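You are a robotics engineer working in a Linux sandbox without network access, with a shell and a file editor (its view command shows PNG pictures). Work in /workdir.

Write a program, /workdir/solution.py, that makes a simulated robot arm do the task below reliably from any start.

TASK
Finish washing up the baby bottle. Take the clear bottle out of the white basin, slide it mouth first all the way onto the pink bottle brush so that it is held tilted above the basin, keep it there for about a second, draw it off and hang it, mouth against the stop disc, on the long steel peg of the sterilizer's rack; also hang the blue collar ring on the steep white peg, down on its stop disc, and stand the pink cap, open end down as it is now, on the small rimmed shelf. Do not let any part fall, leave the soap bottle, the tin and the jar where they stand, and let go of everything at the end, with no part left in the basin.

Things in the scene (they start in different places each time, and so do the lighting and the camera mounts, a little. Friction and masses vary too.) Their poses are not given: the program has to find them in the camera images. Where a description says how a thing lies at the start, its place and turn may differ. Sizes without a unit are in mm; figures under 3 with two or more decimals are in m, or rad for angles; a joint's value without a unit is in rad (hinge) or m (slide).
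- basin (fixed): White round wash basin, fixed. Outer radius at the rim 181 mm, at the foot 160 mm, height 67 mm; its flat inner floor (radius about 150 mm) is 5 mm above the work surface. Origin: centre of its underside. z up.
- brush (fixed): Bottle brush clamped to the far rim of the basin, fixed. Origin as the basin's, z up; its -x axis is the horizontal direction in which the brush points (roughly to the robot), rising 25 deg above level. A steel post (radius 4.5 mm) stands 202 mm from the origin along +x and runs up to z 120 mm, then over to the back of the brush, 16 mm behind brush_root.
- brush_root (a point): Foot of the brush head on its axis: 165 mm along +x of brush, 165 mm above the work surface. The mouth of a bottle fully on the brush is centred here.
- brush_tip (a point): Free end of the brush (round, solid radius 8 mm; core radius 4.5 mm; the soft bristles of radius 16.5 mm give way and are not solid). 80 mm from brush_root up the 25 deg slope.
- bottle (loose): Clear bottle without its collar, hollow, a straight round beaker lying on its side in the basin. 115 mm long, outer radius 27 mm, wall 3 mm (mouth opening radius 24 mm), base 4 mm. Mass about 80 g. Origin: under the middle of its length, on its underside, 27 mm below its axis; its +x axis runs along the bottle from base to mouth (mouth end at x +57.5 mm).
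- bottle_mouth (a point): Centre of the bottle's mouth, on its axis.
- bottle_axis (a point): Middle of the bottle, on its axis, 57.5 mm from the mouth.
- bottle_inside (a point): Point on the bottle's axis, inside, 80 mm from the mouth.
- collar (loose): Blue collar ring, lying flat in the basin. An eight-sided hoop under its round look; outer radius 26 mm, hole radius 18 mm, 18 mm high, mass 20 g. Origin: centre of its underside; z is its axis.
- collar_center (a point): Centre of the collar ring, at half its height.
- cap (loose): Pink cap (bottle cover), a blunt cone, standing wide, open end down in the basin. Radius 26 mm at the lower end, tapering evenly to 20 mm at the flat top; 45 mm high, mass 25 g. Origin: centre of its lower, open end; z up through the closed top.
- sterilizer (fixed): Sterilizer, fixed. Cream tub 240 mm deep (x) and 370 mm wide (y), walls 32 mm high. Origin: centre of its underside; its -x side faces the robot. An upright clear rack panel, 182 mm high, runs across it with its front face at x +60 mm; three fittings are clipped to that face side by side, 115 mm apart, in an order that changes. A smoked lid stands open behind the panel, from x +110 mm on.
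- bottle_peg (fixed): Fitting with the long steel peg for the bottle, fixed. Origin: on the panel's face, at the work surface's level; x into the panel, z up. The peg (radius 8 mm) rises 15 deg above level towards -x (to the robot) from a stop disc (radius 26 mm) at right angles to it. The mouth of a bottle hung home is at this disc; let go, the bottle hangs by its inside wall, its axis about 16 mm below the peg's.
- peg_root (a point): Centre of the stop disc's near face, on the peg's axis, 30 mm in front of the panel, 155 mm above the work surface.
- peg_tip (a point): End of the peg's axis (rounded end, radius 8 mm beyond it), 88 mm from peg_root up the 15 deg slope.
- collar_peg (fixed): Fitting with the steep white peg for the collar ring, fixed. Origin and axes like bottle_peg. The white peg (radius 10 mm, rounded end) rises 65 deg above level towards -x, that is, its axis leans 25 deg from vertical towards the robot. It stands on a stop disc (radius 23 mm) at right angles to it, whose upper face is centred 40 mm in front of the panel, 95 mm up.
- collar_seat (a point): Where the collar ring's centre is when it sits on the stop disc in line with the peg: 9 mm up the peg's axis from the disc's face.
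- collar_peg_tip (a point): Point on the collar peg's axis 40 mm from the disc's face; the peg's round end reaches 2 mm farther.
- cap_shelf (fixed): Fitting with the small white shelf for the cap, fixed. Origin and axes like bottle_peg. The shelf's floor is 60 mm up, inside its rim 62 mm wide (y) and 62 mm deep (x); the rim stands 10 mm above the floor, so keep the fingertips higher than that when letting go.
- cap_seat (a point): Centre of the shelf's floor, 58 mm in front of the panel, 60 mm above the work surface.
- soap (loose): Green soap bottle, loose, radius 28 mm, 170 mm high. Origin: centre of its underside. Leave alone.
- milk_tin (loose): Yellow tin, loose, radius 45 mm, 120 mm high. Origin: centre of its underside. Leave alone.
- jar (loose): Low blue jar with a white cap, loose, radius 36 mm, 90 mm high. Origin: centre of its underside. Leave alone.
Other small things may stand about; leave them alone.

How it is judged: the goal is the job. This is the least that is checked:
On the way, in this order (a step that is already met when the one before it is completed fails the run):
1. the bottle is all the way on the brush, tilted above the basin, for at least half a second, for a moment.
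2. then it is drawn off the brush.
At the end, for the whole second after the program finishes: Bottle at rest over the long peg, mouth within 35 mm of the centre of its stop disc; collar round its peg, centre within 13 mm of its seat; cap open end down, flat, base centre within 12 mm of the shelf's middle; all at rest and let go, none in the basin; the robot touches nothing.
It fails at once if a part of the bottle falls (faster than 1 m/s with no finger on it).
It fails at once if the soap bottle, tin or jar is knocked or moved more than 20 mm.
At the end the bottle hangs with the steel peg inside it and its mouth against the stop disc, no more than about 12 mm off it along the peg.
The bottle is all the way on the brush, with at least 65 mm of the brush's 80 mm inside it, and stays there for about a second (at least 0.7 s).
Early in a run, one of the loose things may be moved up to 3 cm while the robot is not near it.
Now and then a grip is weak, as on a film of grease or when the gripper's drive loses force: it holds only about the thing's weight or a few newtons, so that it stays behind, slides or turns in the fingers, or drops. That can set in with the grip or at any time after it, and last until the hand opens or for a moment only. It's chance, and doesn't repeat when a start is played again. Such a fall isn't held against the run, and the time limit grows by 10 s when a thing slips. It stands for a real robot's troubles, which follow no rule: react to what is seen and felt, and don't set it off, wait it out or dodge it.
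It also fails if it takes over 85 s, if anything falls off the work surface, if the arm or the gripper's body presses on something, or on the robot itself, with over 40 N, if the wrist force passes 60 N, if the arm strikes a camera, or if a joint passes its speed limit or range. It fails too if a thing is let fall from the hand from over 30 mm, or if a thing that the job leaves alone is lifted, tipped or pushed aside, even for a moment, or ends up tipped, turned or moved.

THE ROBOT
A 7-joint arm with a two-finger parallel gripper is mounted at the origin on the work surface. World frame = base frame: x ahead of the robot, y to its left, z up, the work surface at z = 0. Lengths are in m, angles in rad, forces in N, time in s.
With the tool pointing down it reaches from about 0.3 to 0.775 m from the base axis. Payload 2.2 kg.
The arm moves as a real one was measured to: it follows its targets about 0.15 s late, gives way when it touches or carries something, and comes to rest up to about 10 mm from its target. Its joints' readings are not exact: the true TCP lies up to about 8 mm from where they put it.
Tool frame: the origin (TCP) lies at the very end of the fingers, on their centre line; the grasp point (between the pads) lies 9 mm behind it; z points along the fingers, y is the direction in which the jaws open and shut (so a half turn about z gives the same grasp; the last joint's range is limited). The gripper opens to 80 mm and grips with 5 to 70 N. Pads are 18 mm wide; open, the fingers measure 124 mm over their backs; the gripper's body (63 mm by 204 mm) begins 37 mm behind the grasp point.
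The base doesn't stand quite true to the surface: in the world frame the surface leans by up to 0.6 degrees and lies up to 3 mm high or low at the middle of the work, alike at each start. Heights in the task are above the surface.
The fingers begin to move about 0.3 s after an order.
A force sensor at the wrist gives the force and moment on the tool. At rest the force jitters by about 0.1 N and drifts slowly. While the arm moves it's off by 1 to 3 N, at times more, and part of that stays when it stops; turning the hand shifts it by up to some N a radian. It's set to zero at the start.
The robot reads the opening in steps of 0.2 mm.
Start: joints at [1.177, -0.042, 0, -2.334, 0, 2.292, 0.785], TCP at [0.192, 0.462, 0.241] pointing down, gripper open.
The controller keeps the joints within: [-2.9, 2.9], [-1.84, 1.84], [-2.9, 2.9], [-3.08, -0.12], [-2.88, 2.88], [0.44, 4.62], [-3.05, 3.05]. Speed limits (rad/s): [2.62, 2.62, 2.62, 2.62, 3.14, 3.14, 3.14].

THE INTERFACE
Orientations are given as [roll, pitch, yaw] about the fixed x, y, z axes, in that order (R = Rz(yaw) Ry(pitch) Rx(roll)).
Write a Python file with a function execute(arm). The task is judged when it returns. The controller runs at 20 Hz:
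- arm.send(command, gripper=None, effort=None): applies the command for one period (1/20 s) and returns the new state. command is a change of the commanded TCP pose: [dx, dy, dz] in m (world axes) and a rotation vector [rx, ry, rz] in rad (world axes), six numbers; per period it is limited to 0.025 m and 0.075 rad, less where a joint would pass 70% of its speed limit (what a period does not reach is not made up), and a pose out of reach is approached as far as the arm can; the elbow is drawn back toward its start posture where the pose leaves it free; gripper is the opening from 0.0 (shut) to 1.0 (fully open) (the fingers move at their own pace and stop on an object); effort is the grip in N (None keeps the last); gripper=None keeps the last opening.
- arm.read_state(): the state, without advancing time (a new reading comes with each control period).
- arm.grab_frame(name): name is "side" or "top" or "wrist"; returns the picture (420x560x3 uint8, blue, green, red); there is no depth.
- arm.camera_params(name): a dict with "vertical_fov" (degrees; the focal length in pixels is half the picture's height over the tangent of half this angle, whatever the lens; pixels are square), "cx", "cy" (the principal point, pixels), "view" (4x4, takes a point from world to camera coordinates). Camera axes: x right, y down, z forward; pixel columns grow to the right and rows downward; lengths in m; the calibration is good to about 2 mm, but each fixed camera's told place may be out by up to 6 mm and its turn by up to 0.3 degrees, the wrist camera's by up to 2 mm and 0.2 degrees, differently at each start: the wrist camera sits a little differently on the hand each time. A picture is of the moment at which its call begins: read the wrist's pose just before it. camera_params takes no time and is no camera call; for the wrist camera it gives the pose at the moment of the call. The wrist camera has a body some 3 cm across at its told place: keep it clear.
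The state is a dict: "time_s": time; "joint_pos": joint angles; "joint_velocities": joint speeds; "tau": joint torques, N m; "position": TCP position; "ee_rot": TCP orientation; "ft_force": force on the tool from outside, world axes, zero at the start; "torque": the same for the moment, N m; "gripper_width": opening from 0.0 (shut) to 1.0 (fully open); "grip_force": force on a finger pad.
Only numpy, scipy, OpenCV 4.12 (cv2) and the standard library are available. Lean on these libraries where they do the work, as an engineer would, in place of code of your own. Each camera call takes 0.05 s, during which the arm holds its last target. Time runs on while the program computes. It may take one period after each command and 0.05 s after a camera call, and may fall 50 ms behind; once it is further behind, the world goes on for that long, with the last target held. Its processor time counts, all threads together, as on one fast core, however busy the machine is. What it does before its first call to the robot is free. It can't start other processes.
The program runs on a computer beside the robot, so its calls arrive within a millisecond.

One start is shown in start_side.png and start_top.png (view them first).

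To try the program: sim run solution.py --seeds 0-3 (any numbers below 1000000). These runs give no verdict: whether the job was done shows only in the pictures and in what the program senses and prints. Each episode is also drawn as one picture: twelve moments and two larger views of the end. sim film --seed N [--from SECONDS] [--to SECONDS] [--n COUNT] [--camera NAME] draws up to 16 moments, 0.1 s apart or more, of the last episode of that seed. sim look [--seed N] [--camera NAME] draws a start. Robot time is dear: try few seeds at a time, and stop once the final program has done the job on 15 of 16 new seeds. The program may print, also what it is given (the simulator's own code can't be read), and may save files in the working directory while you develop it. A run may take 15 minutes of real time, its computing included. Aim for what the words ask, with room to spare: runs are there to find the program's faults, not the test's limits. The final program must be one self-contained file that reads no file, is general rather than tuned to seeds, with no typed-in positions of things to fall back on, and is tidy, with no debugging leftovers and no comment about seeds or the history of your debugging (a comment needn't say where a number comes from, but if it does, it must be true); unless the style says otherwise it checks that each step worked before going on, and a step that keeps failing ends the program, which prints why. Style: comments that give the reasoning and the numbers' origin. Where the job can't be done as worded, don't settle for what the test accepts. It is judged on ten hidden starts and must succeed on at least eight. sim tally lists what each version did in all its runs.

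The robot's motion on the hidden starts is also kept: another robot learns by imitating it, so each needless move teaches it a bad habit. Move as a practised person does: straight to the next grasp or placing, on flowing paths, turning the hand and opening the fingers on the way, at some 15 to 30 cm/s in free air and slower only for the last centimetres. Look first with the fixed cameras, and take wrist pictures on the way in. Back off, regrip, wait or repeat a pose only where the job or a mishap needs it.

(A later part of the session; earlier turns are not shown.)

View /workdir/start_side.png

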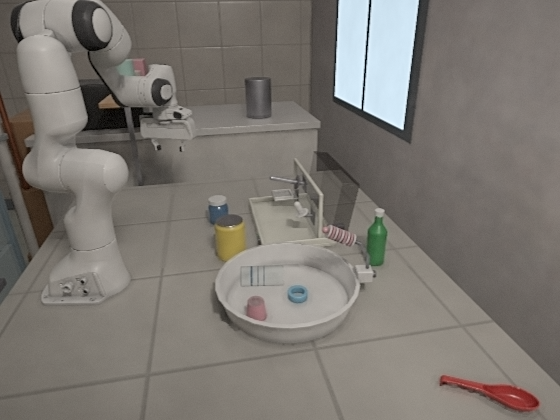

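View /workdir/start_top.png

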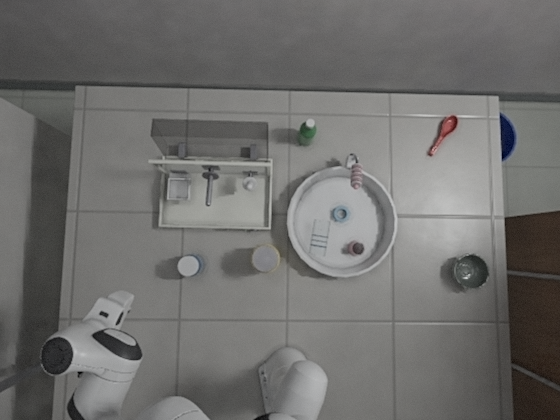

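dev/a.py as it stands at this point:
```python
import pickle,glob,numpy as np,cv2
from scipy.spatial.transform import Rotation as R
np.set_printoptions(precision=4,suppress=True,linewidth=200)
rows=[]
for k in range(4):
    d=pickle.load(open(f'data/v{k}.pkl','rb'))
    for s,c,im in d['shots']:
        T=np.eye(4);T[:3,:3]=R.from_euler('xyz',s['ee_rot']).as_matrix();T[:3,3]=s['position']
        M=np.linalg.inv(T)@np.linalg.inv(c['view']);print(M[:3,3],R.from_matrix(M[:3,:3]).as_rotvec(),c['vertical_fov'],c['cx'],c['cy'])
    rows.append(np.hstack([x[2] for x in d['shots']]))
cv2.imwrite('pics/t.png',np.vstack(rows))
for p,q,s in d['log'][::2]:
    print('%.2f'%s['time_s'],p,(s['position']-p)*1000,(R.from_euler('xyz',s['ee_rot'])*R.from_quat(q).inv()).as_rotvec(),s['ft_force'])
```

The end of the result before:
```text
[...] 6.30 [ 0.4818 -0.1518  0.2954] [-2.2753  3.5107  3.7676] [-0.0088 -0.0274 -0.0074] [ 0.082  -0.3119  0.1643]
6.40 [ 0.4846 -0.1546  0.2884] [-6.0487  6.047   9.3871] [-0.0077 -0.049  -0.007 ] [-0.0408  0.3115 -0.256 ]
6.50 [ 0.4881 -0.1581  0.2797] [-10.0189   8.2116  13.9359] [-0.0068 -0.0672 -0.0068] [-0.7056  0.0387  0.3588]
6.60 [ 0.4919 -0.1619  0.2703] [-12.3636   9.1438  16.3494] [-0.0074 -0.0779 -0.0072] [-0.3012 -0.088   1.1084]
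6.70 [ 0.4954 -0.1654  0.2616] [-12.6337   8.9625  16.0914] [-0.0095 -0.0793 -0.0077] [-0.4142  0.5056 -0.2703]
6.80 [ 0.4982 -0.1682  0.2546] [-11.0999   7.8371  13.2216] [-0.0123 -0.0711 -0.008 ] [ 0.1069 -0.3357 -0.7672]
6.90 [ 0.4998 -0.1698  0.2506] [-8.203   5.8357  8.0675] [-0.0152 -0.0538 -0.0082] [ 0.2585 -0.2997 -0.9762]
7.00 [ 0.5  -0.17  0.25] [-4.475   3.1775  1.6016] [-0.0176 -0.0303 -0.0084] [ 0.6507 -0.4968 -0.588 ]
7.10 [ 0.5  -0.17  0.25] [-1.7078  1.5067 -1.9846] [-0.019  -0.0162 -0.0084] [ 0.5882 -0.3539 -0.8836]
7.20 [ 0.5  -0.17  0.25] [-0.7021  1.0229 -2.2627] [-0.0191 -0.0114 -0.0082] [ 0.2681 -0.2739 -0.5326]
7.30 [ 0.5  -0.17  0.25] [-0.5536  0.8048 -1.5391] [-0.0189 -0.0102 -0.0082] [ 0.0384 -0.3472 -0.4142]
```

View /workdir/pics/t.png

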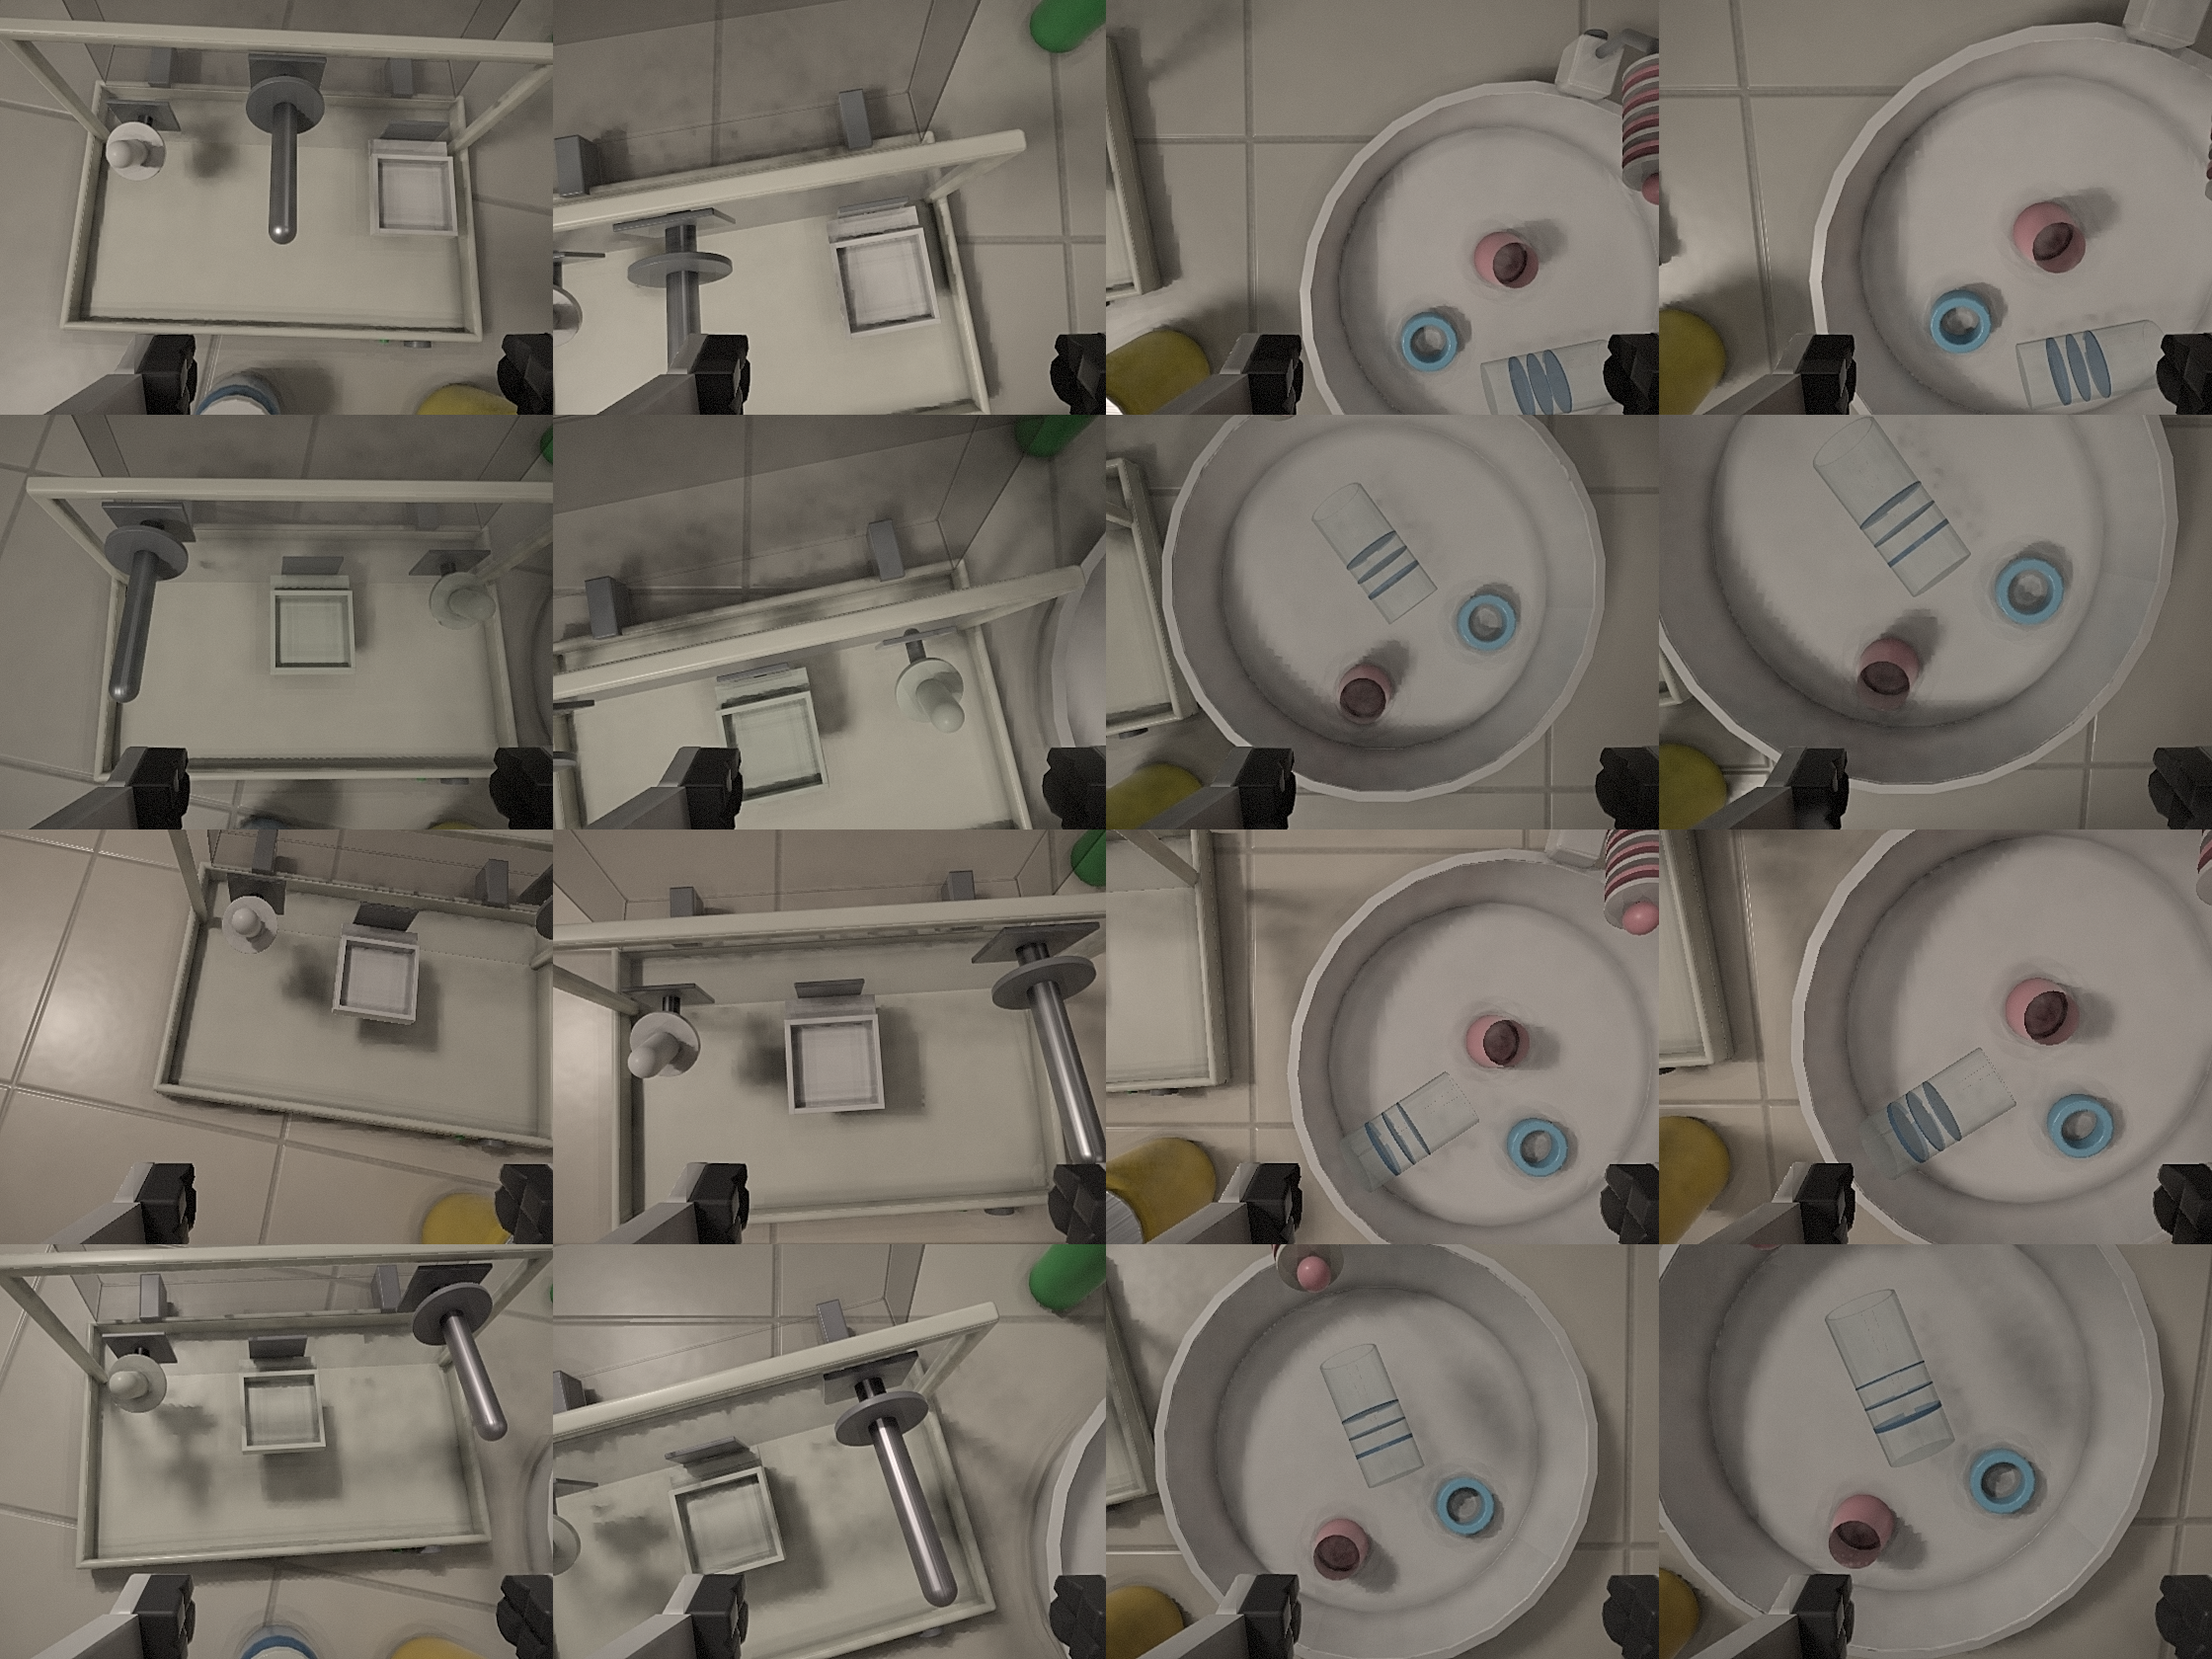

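```bash
cd /workdir; mkdir -p looks; for s in $(seq 4 27); do for c in top side; do f=$(sim look --seed $s --camera $c | sed 's/picture: //'); mv $f looks/${c}_$s.png; done; done
cat > dev/a.py <<'E'
import pickle,glob,numpy as np,cv2
np.set_printoptions(precision=4,suppress=True,linewidth=200)
for k in range(4):
    d=pickle.load(open(f'data/v{k}.pkl','rb'))
    for n in ['top','side']:
        c=d[n][0];print(n,np.linalg.inv(c['view'])[:3].ravel(),c['vertical_fov'],c['cx'],c['cy'])
ims=[cv2.resize(cv2.imread(f'looks/top_{s}.png')[90:310,120:440],None,fx=1.6,fy=1.6,interpolation=cv2.INTER_CUBIC) for s in range(4,28)]
cv2.imwrite('pics/t.png',np.vstack([np.hstack(ims[i:i+4]) for i in range(0,24,4)]))
ims=[cv2.resize(cv2.imread(f'looks/side_{s}.png')[140:380,150:450],None,fx=1.5,fy=1.5,interpolation=cv2.INTER_CUBIC) for s in range(4,28)]
cv2.imwrite('pics/t2.png',np.vstack([np.hstack(ims[i:i+4]) for i in range(0,24,4)]))
E
python3 dev/a.py
```

View /workdir/pics/t.png

View /workdir/pics/t2.png

```text
top [ 0.0111 -0.9952  0.0972  0.397  -0.9999 -0.0106  0.0056  0.0334 -0.0046 -0.0972 -0.9953  1.287 ] 58.464087647274525 280.9786916344779 207.96638563127345
side [ 0.9792 -0.101   0.1758  0.308  -0.2022 -0.4272  0.8812 -0.98   -0.014  -0.8985 -0.4388  0.6425] 56.4095368665686 275.9966606534821 208.68093950783322
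top [ 0.0143 -0.9948  0.1006  0.3964 -0.9997 -0.0164 -0.0199  0.0541  0.0214 -0.1003 -0.9947  1.269 ] 58.464087647274525 280.9786916344779 207.96638563127345
side [ 0.9857 -0.0787  0.149   0.3245 -0.1684 -0.42    0.8918 -0.9826 -0.0076 -0.9041 -0.4272  0.6384] 56.4095368665686 275.9966606534821 208.68093950783322
top [ 0.0024 -0.9956  0.0937  0.3942 -0.9994  0.0009  0.0349  0.0255 -0.0348 -0.0938 -0.995   1.2701] 58.464087647274525 280.9786916344779 207.96638563127345
side [ 0.9833 -0.0553  0.1734  0.3095 -0.1806 -0.4178  0.8904 -0.9717  0.0232 -0.9069 -0.4208  0.6465] 56.4095368665686 275.9966606534821 208.68093950783322
top [ 0.0149 -0.9983  0.0568  0.4231 -0.9998 -0.0144  0.0102  0.0218 -0.0093 -0.0569 -0.9983  1.303 ] 58.464087647274525 280.9786916344779 207.96638563127345
side [ 0.9867 -0.0601  0.151   0.3255 -0.162  -0.4339  0.8863 -0.9695  0.0122 -0.899  -0.4378  0.6354] 56.4095368665686 275.9966606534821 208.68093950783322
```

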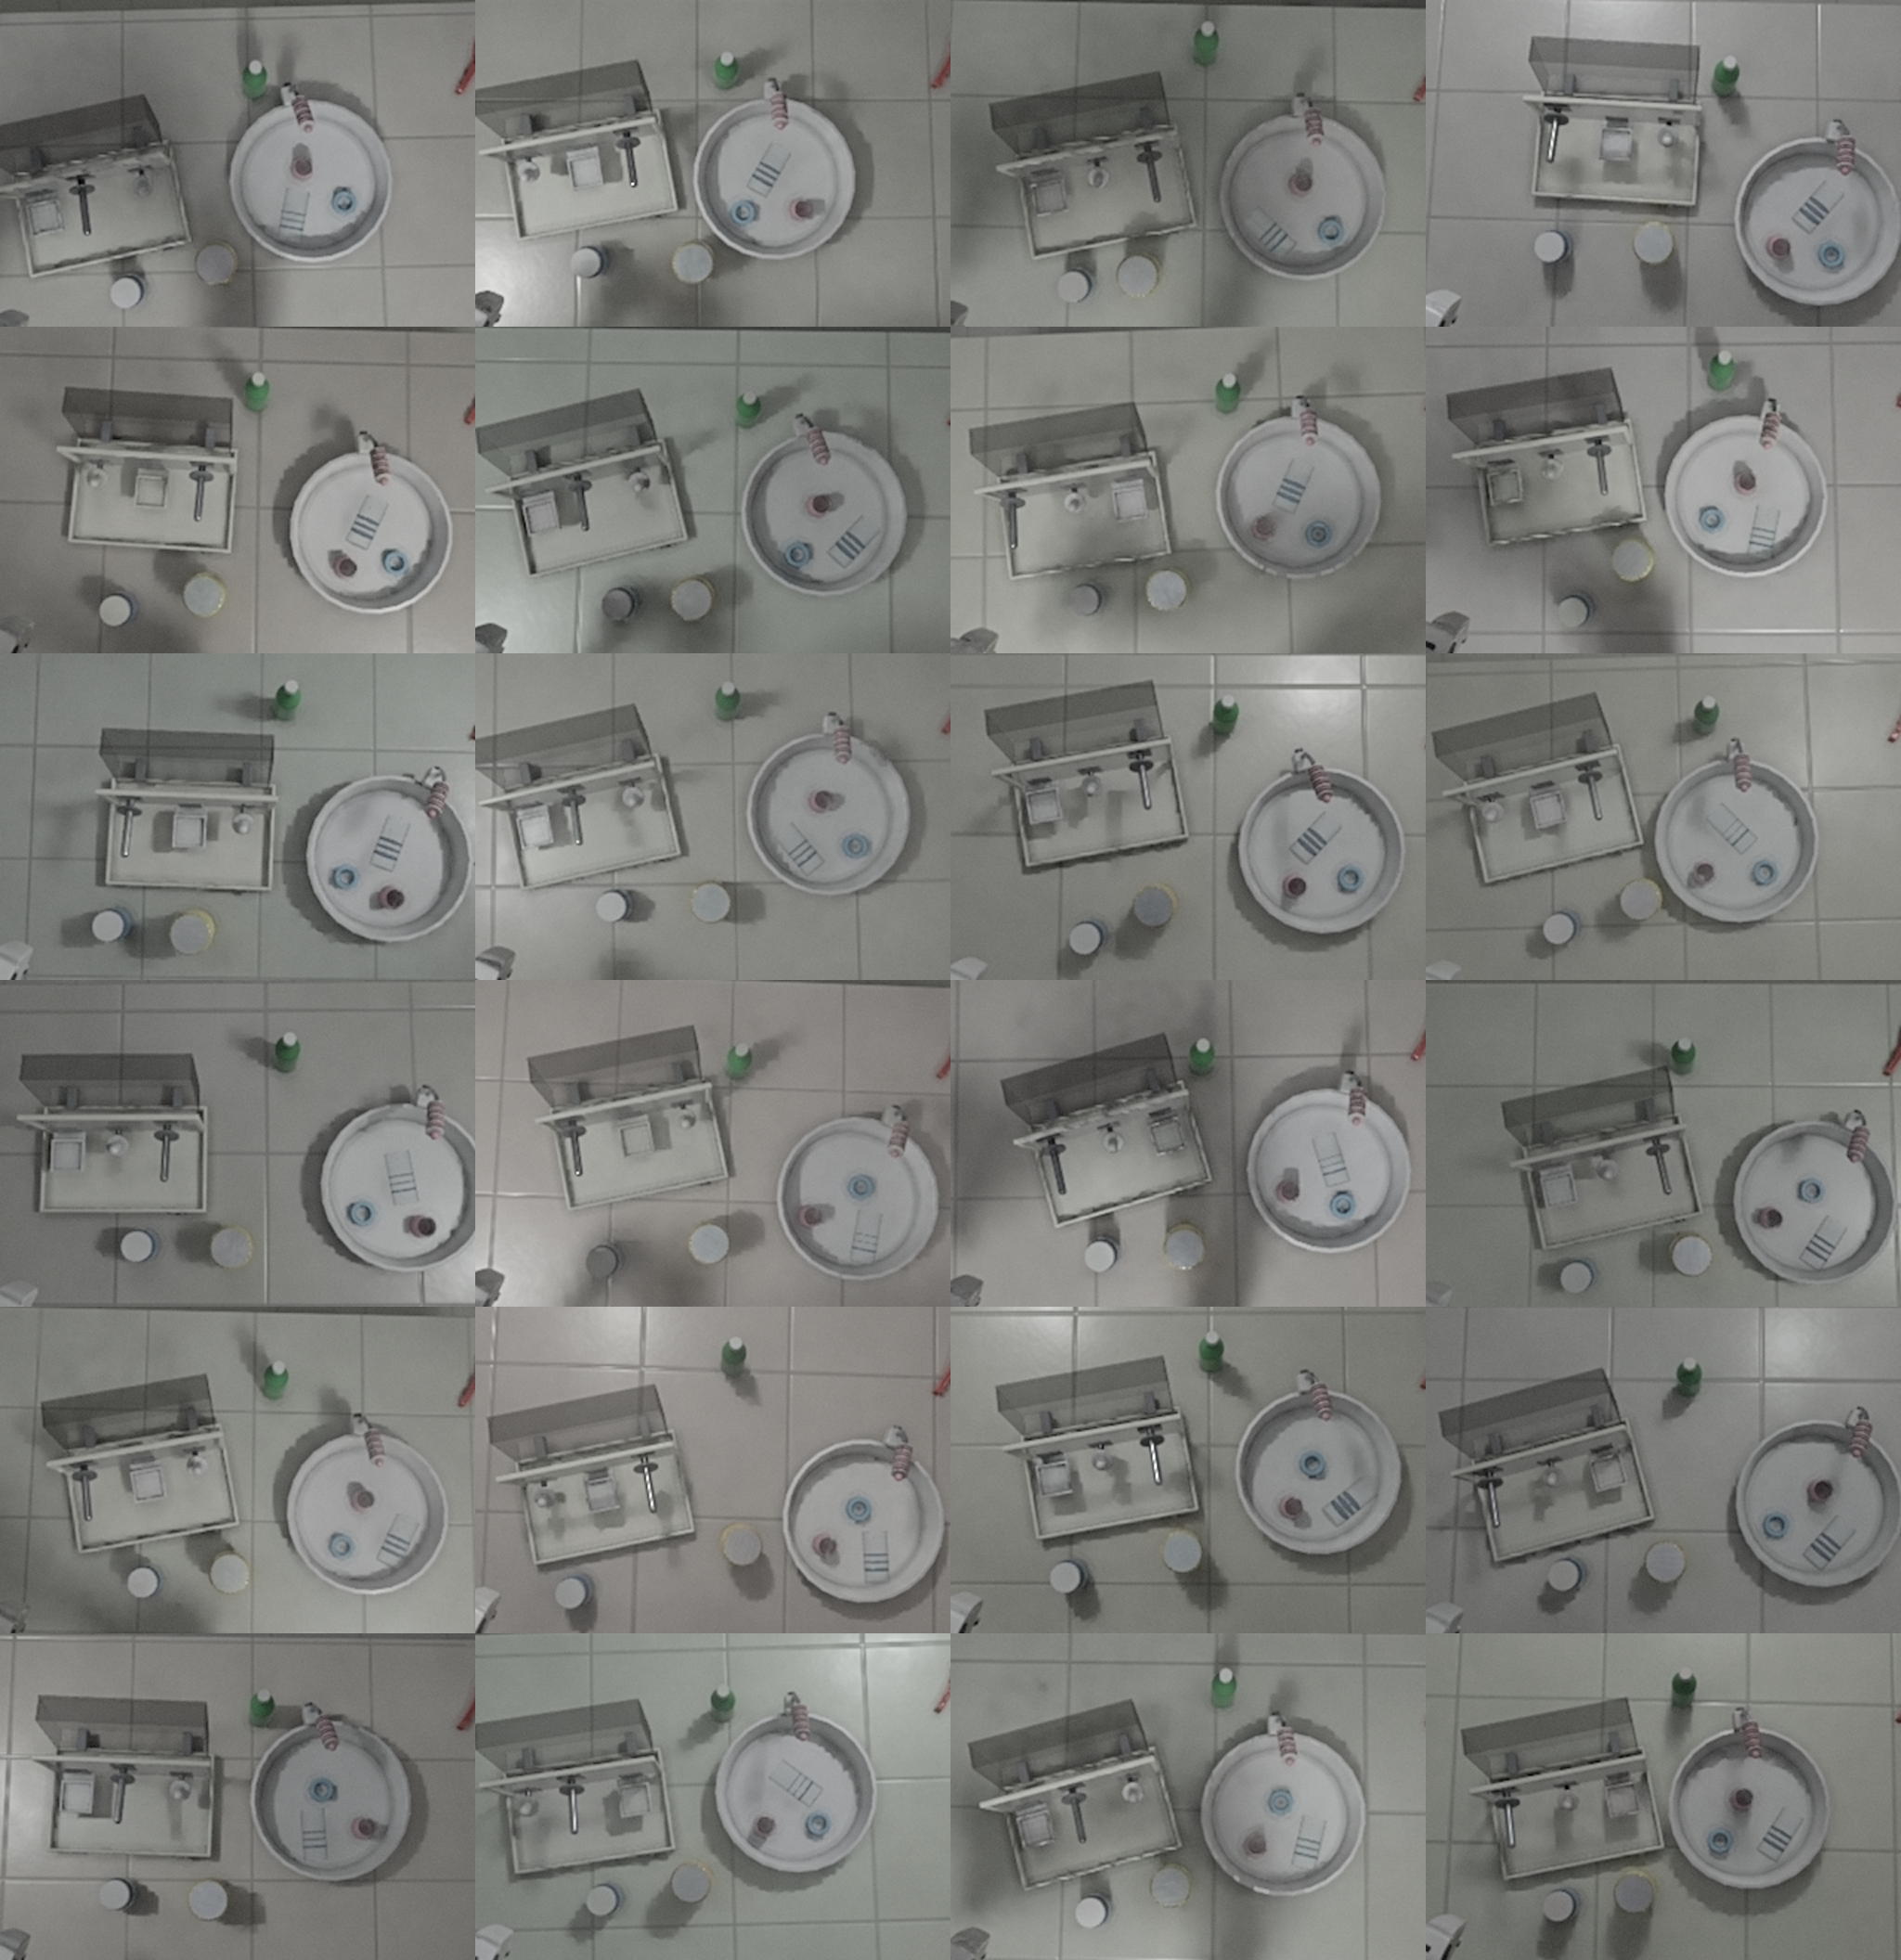

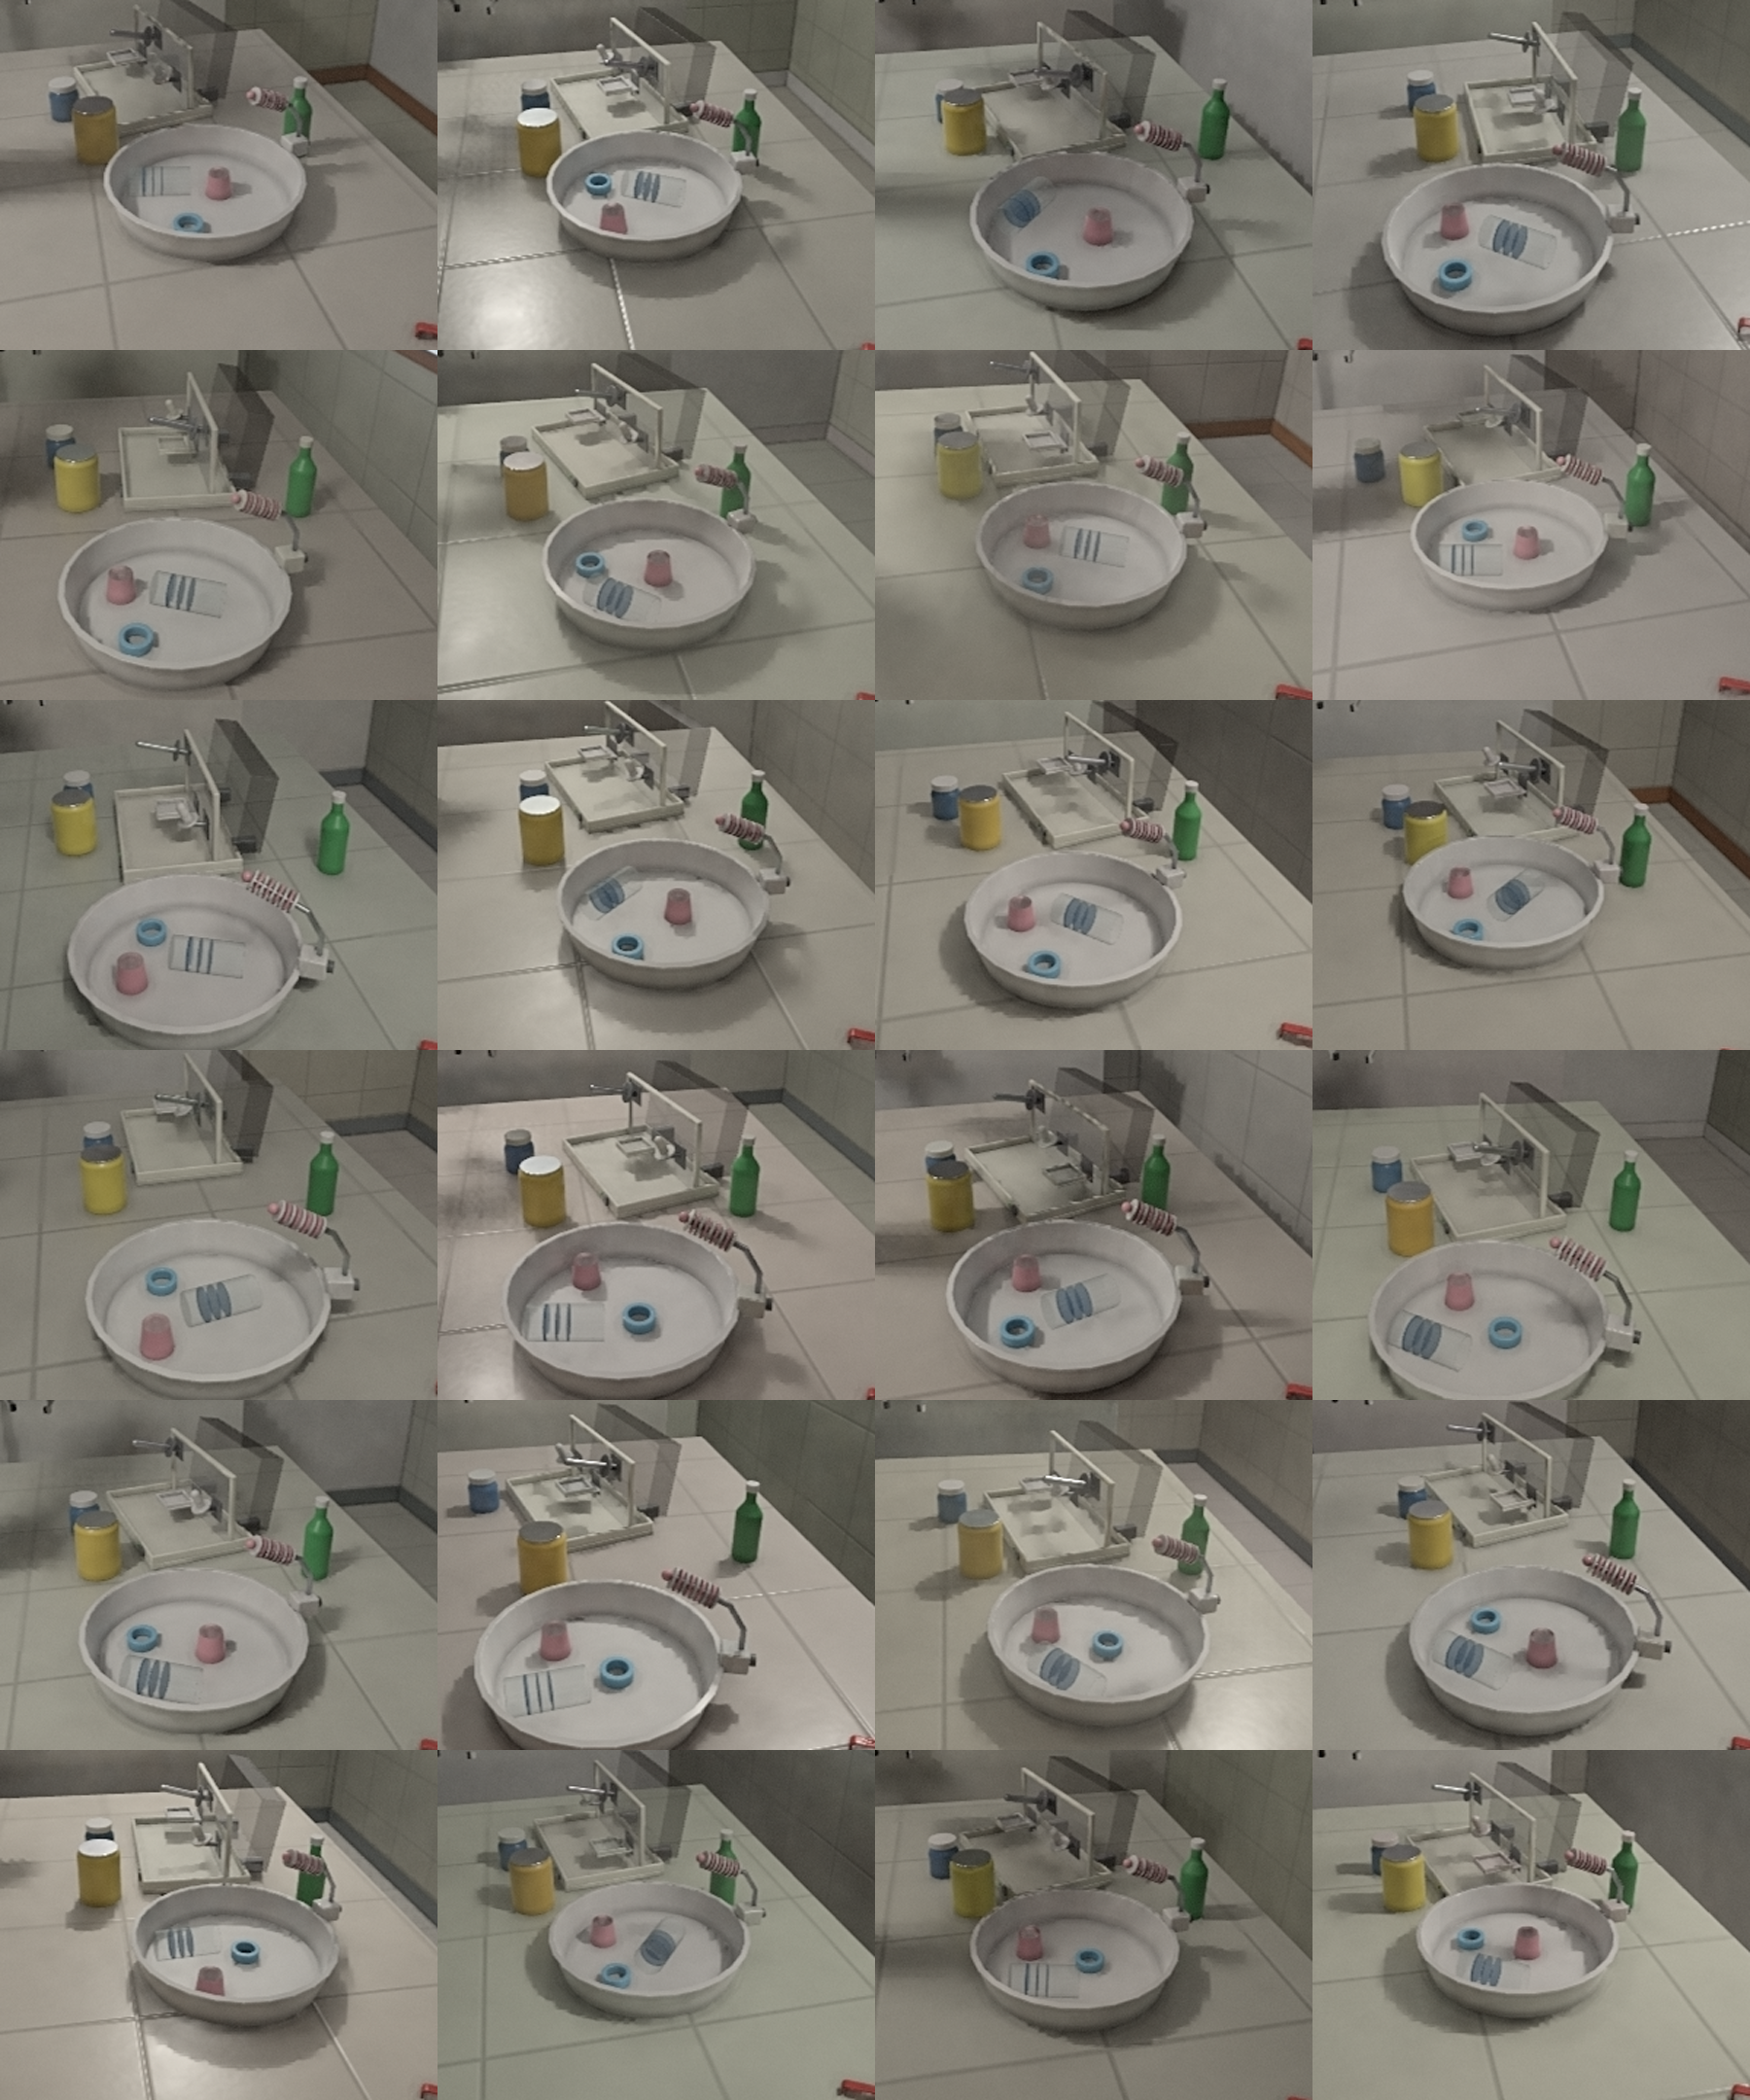

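```bash
cd /workdir; cat > dev/a.py <<'E'
import pickle,glob,numpy as np,cv2
D=[pickle.load(open(f'data/v{k}.pkl','rb')) for k in range(4)]
up=lambda x:cv2.resize(cv2.convertScaleAbs(x,alpha=1.4),None,fx=1.9,fy=1.9,interpolation=cv2.INTER_CUBIC)
cv2.imwrite('pics/t.png',np.vstack([np.hstack([up(D[0]['shots'][0][2]),up(D[2]['shots'][1][2])]),np.hstack([up(D[3]['shots'][3][2]),up(D[2]['shots'][2][2])])]))
# straightness of long edges
def line(im,p0,p1,sign):
    g=cv2.GaussianBlur(im.astype(np.float32).mean(2),(0,0),1);gy=cv2.Sobel(g,cv2.CV_32F,0,1)*sign
    xs=np.arange(p0[0],p1[0],4);ys=[]
    for x in xs:
        y=int(np.interp(x,[p0[0],p1[0]],[p0[1],p1[1]]));c=gy[y-5:y+6,x];i=np.clip(c.argmax(),1,9);ys.append(y-5+i+0.5*(c[i-1]-c[i+1])/(c[i-1]-2*c[i]+c[i+1]))
    ys=np.array(ys);r=ys-np.polyval(np.polyfit(xs,ys,1),xs);print(np.round([np.median(a) for a in np.array_split(r,12)],2))
line(D[0]['shots'][0][2],(10,28),(550,44),1)
line(D[1]['shots'][0][2],(40,64),(550,67),1)
line(np.mean(D[0]['top'][1],0),(85,88),(490,97),1)
cv2.imwrite('pics/t2.png',up(D[0]['top'][1][0]))
E
python3 dev/a.py
```

View /workdir/pics/t.png

View /workdir/pics/t2.png

```text
[ 0.6   1.75  2.8  -2.61 -2.02 -0.65 -3.31 -2.24 -0.89  0.24  1.45  2.99]
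[ 0.01 -0.05 -0.05 -0.05 -0.22 -0.08 -0.03  0.01 -0.   -0.    0.05  0.13]
[-0.27 -0.02  0.37 -0.01 -0.13  0.07 -0.03  0.14  0.03  0.11 -0.14  0.14]
```

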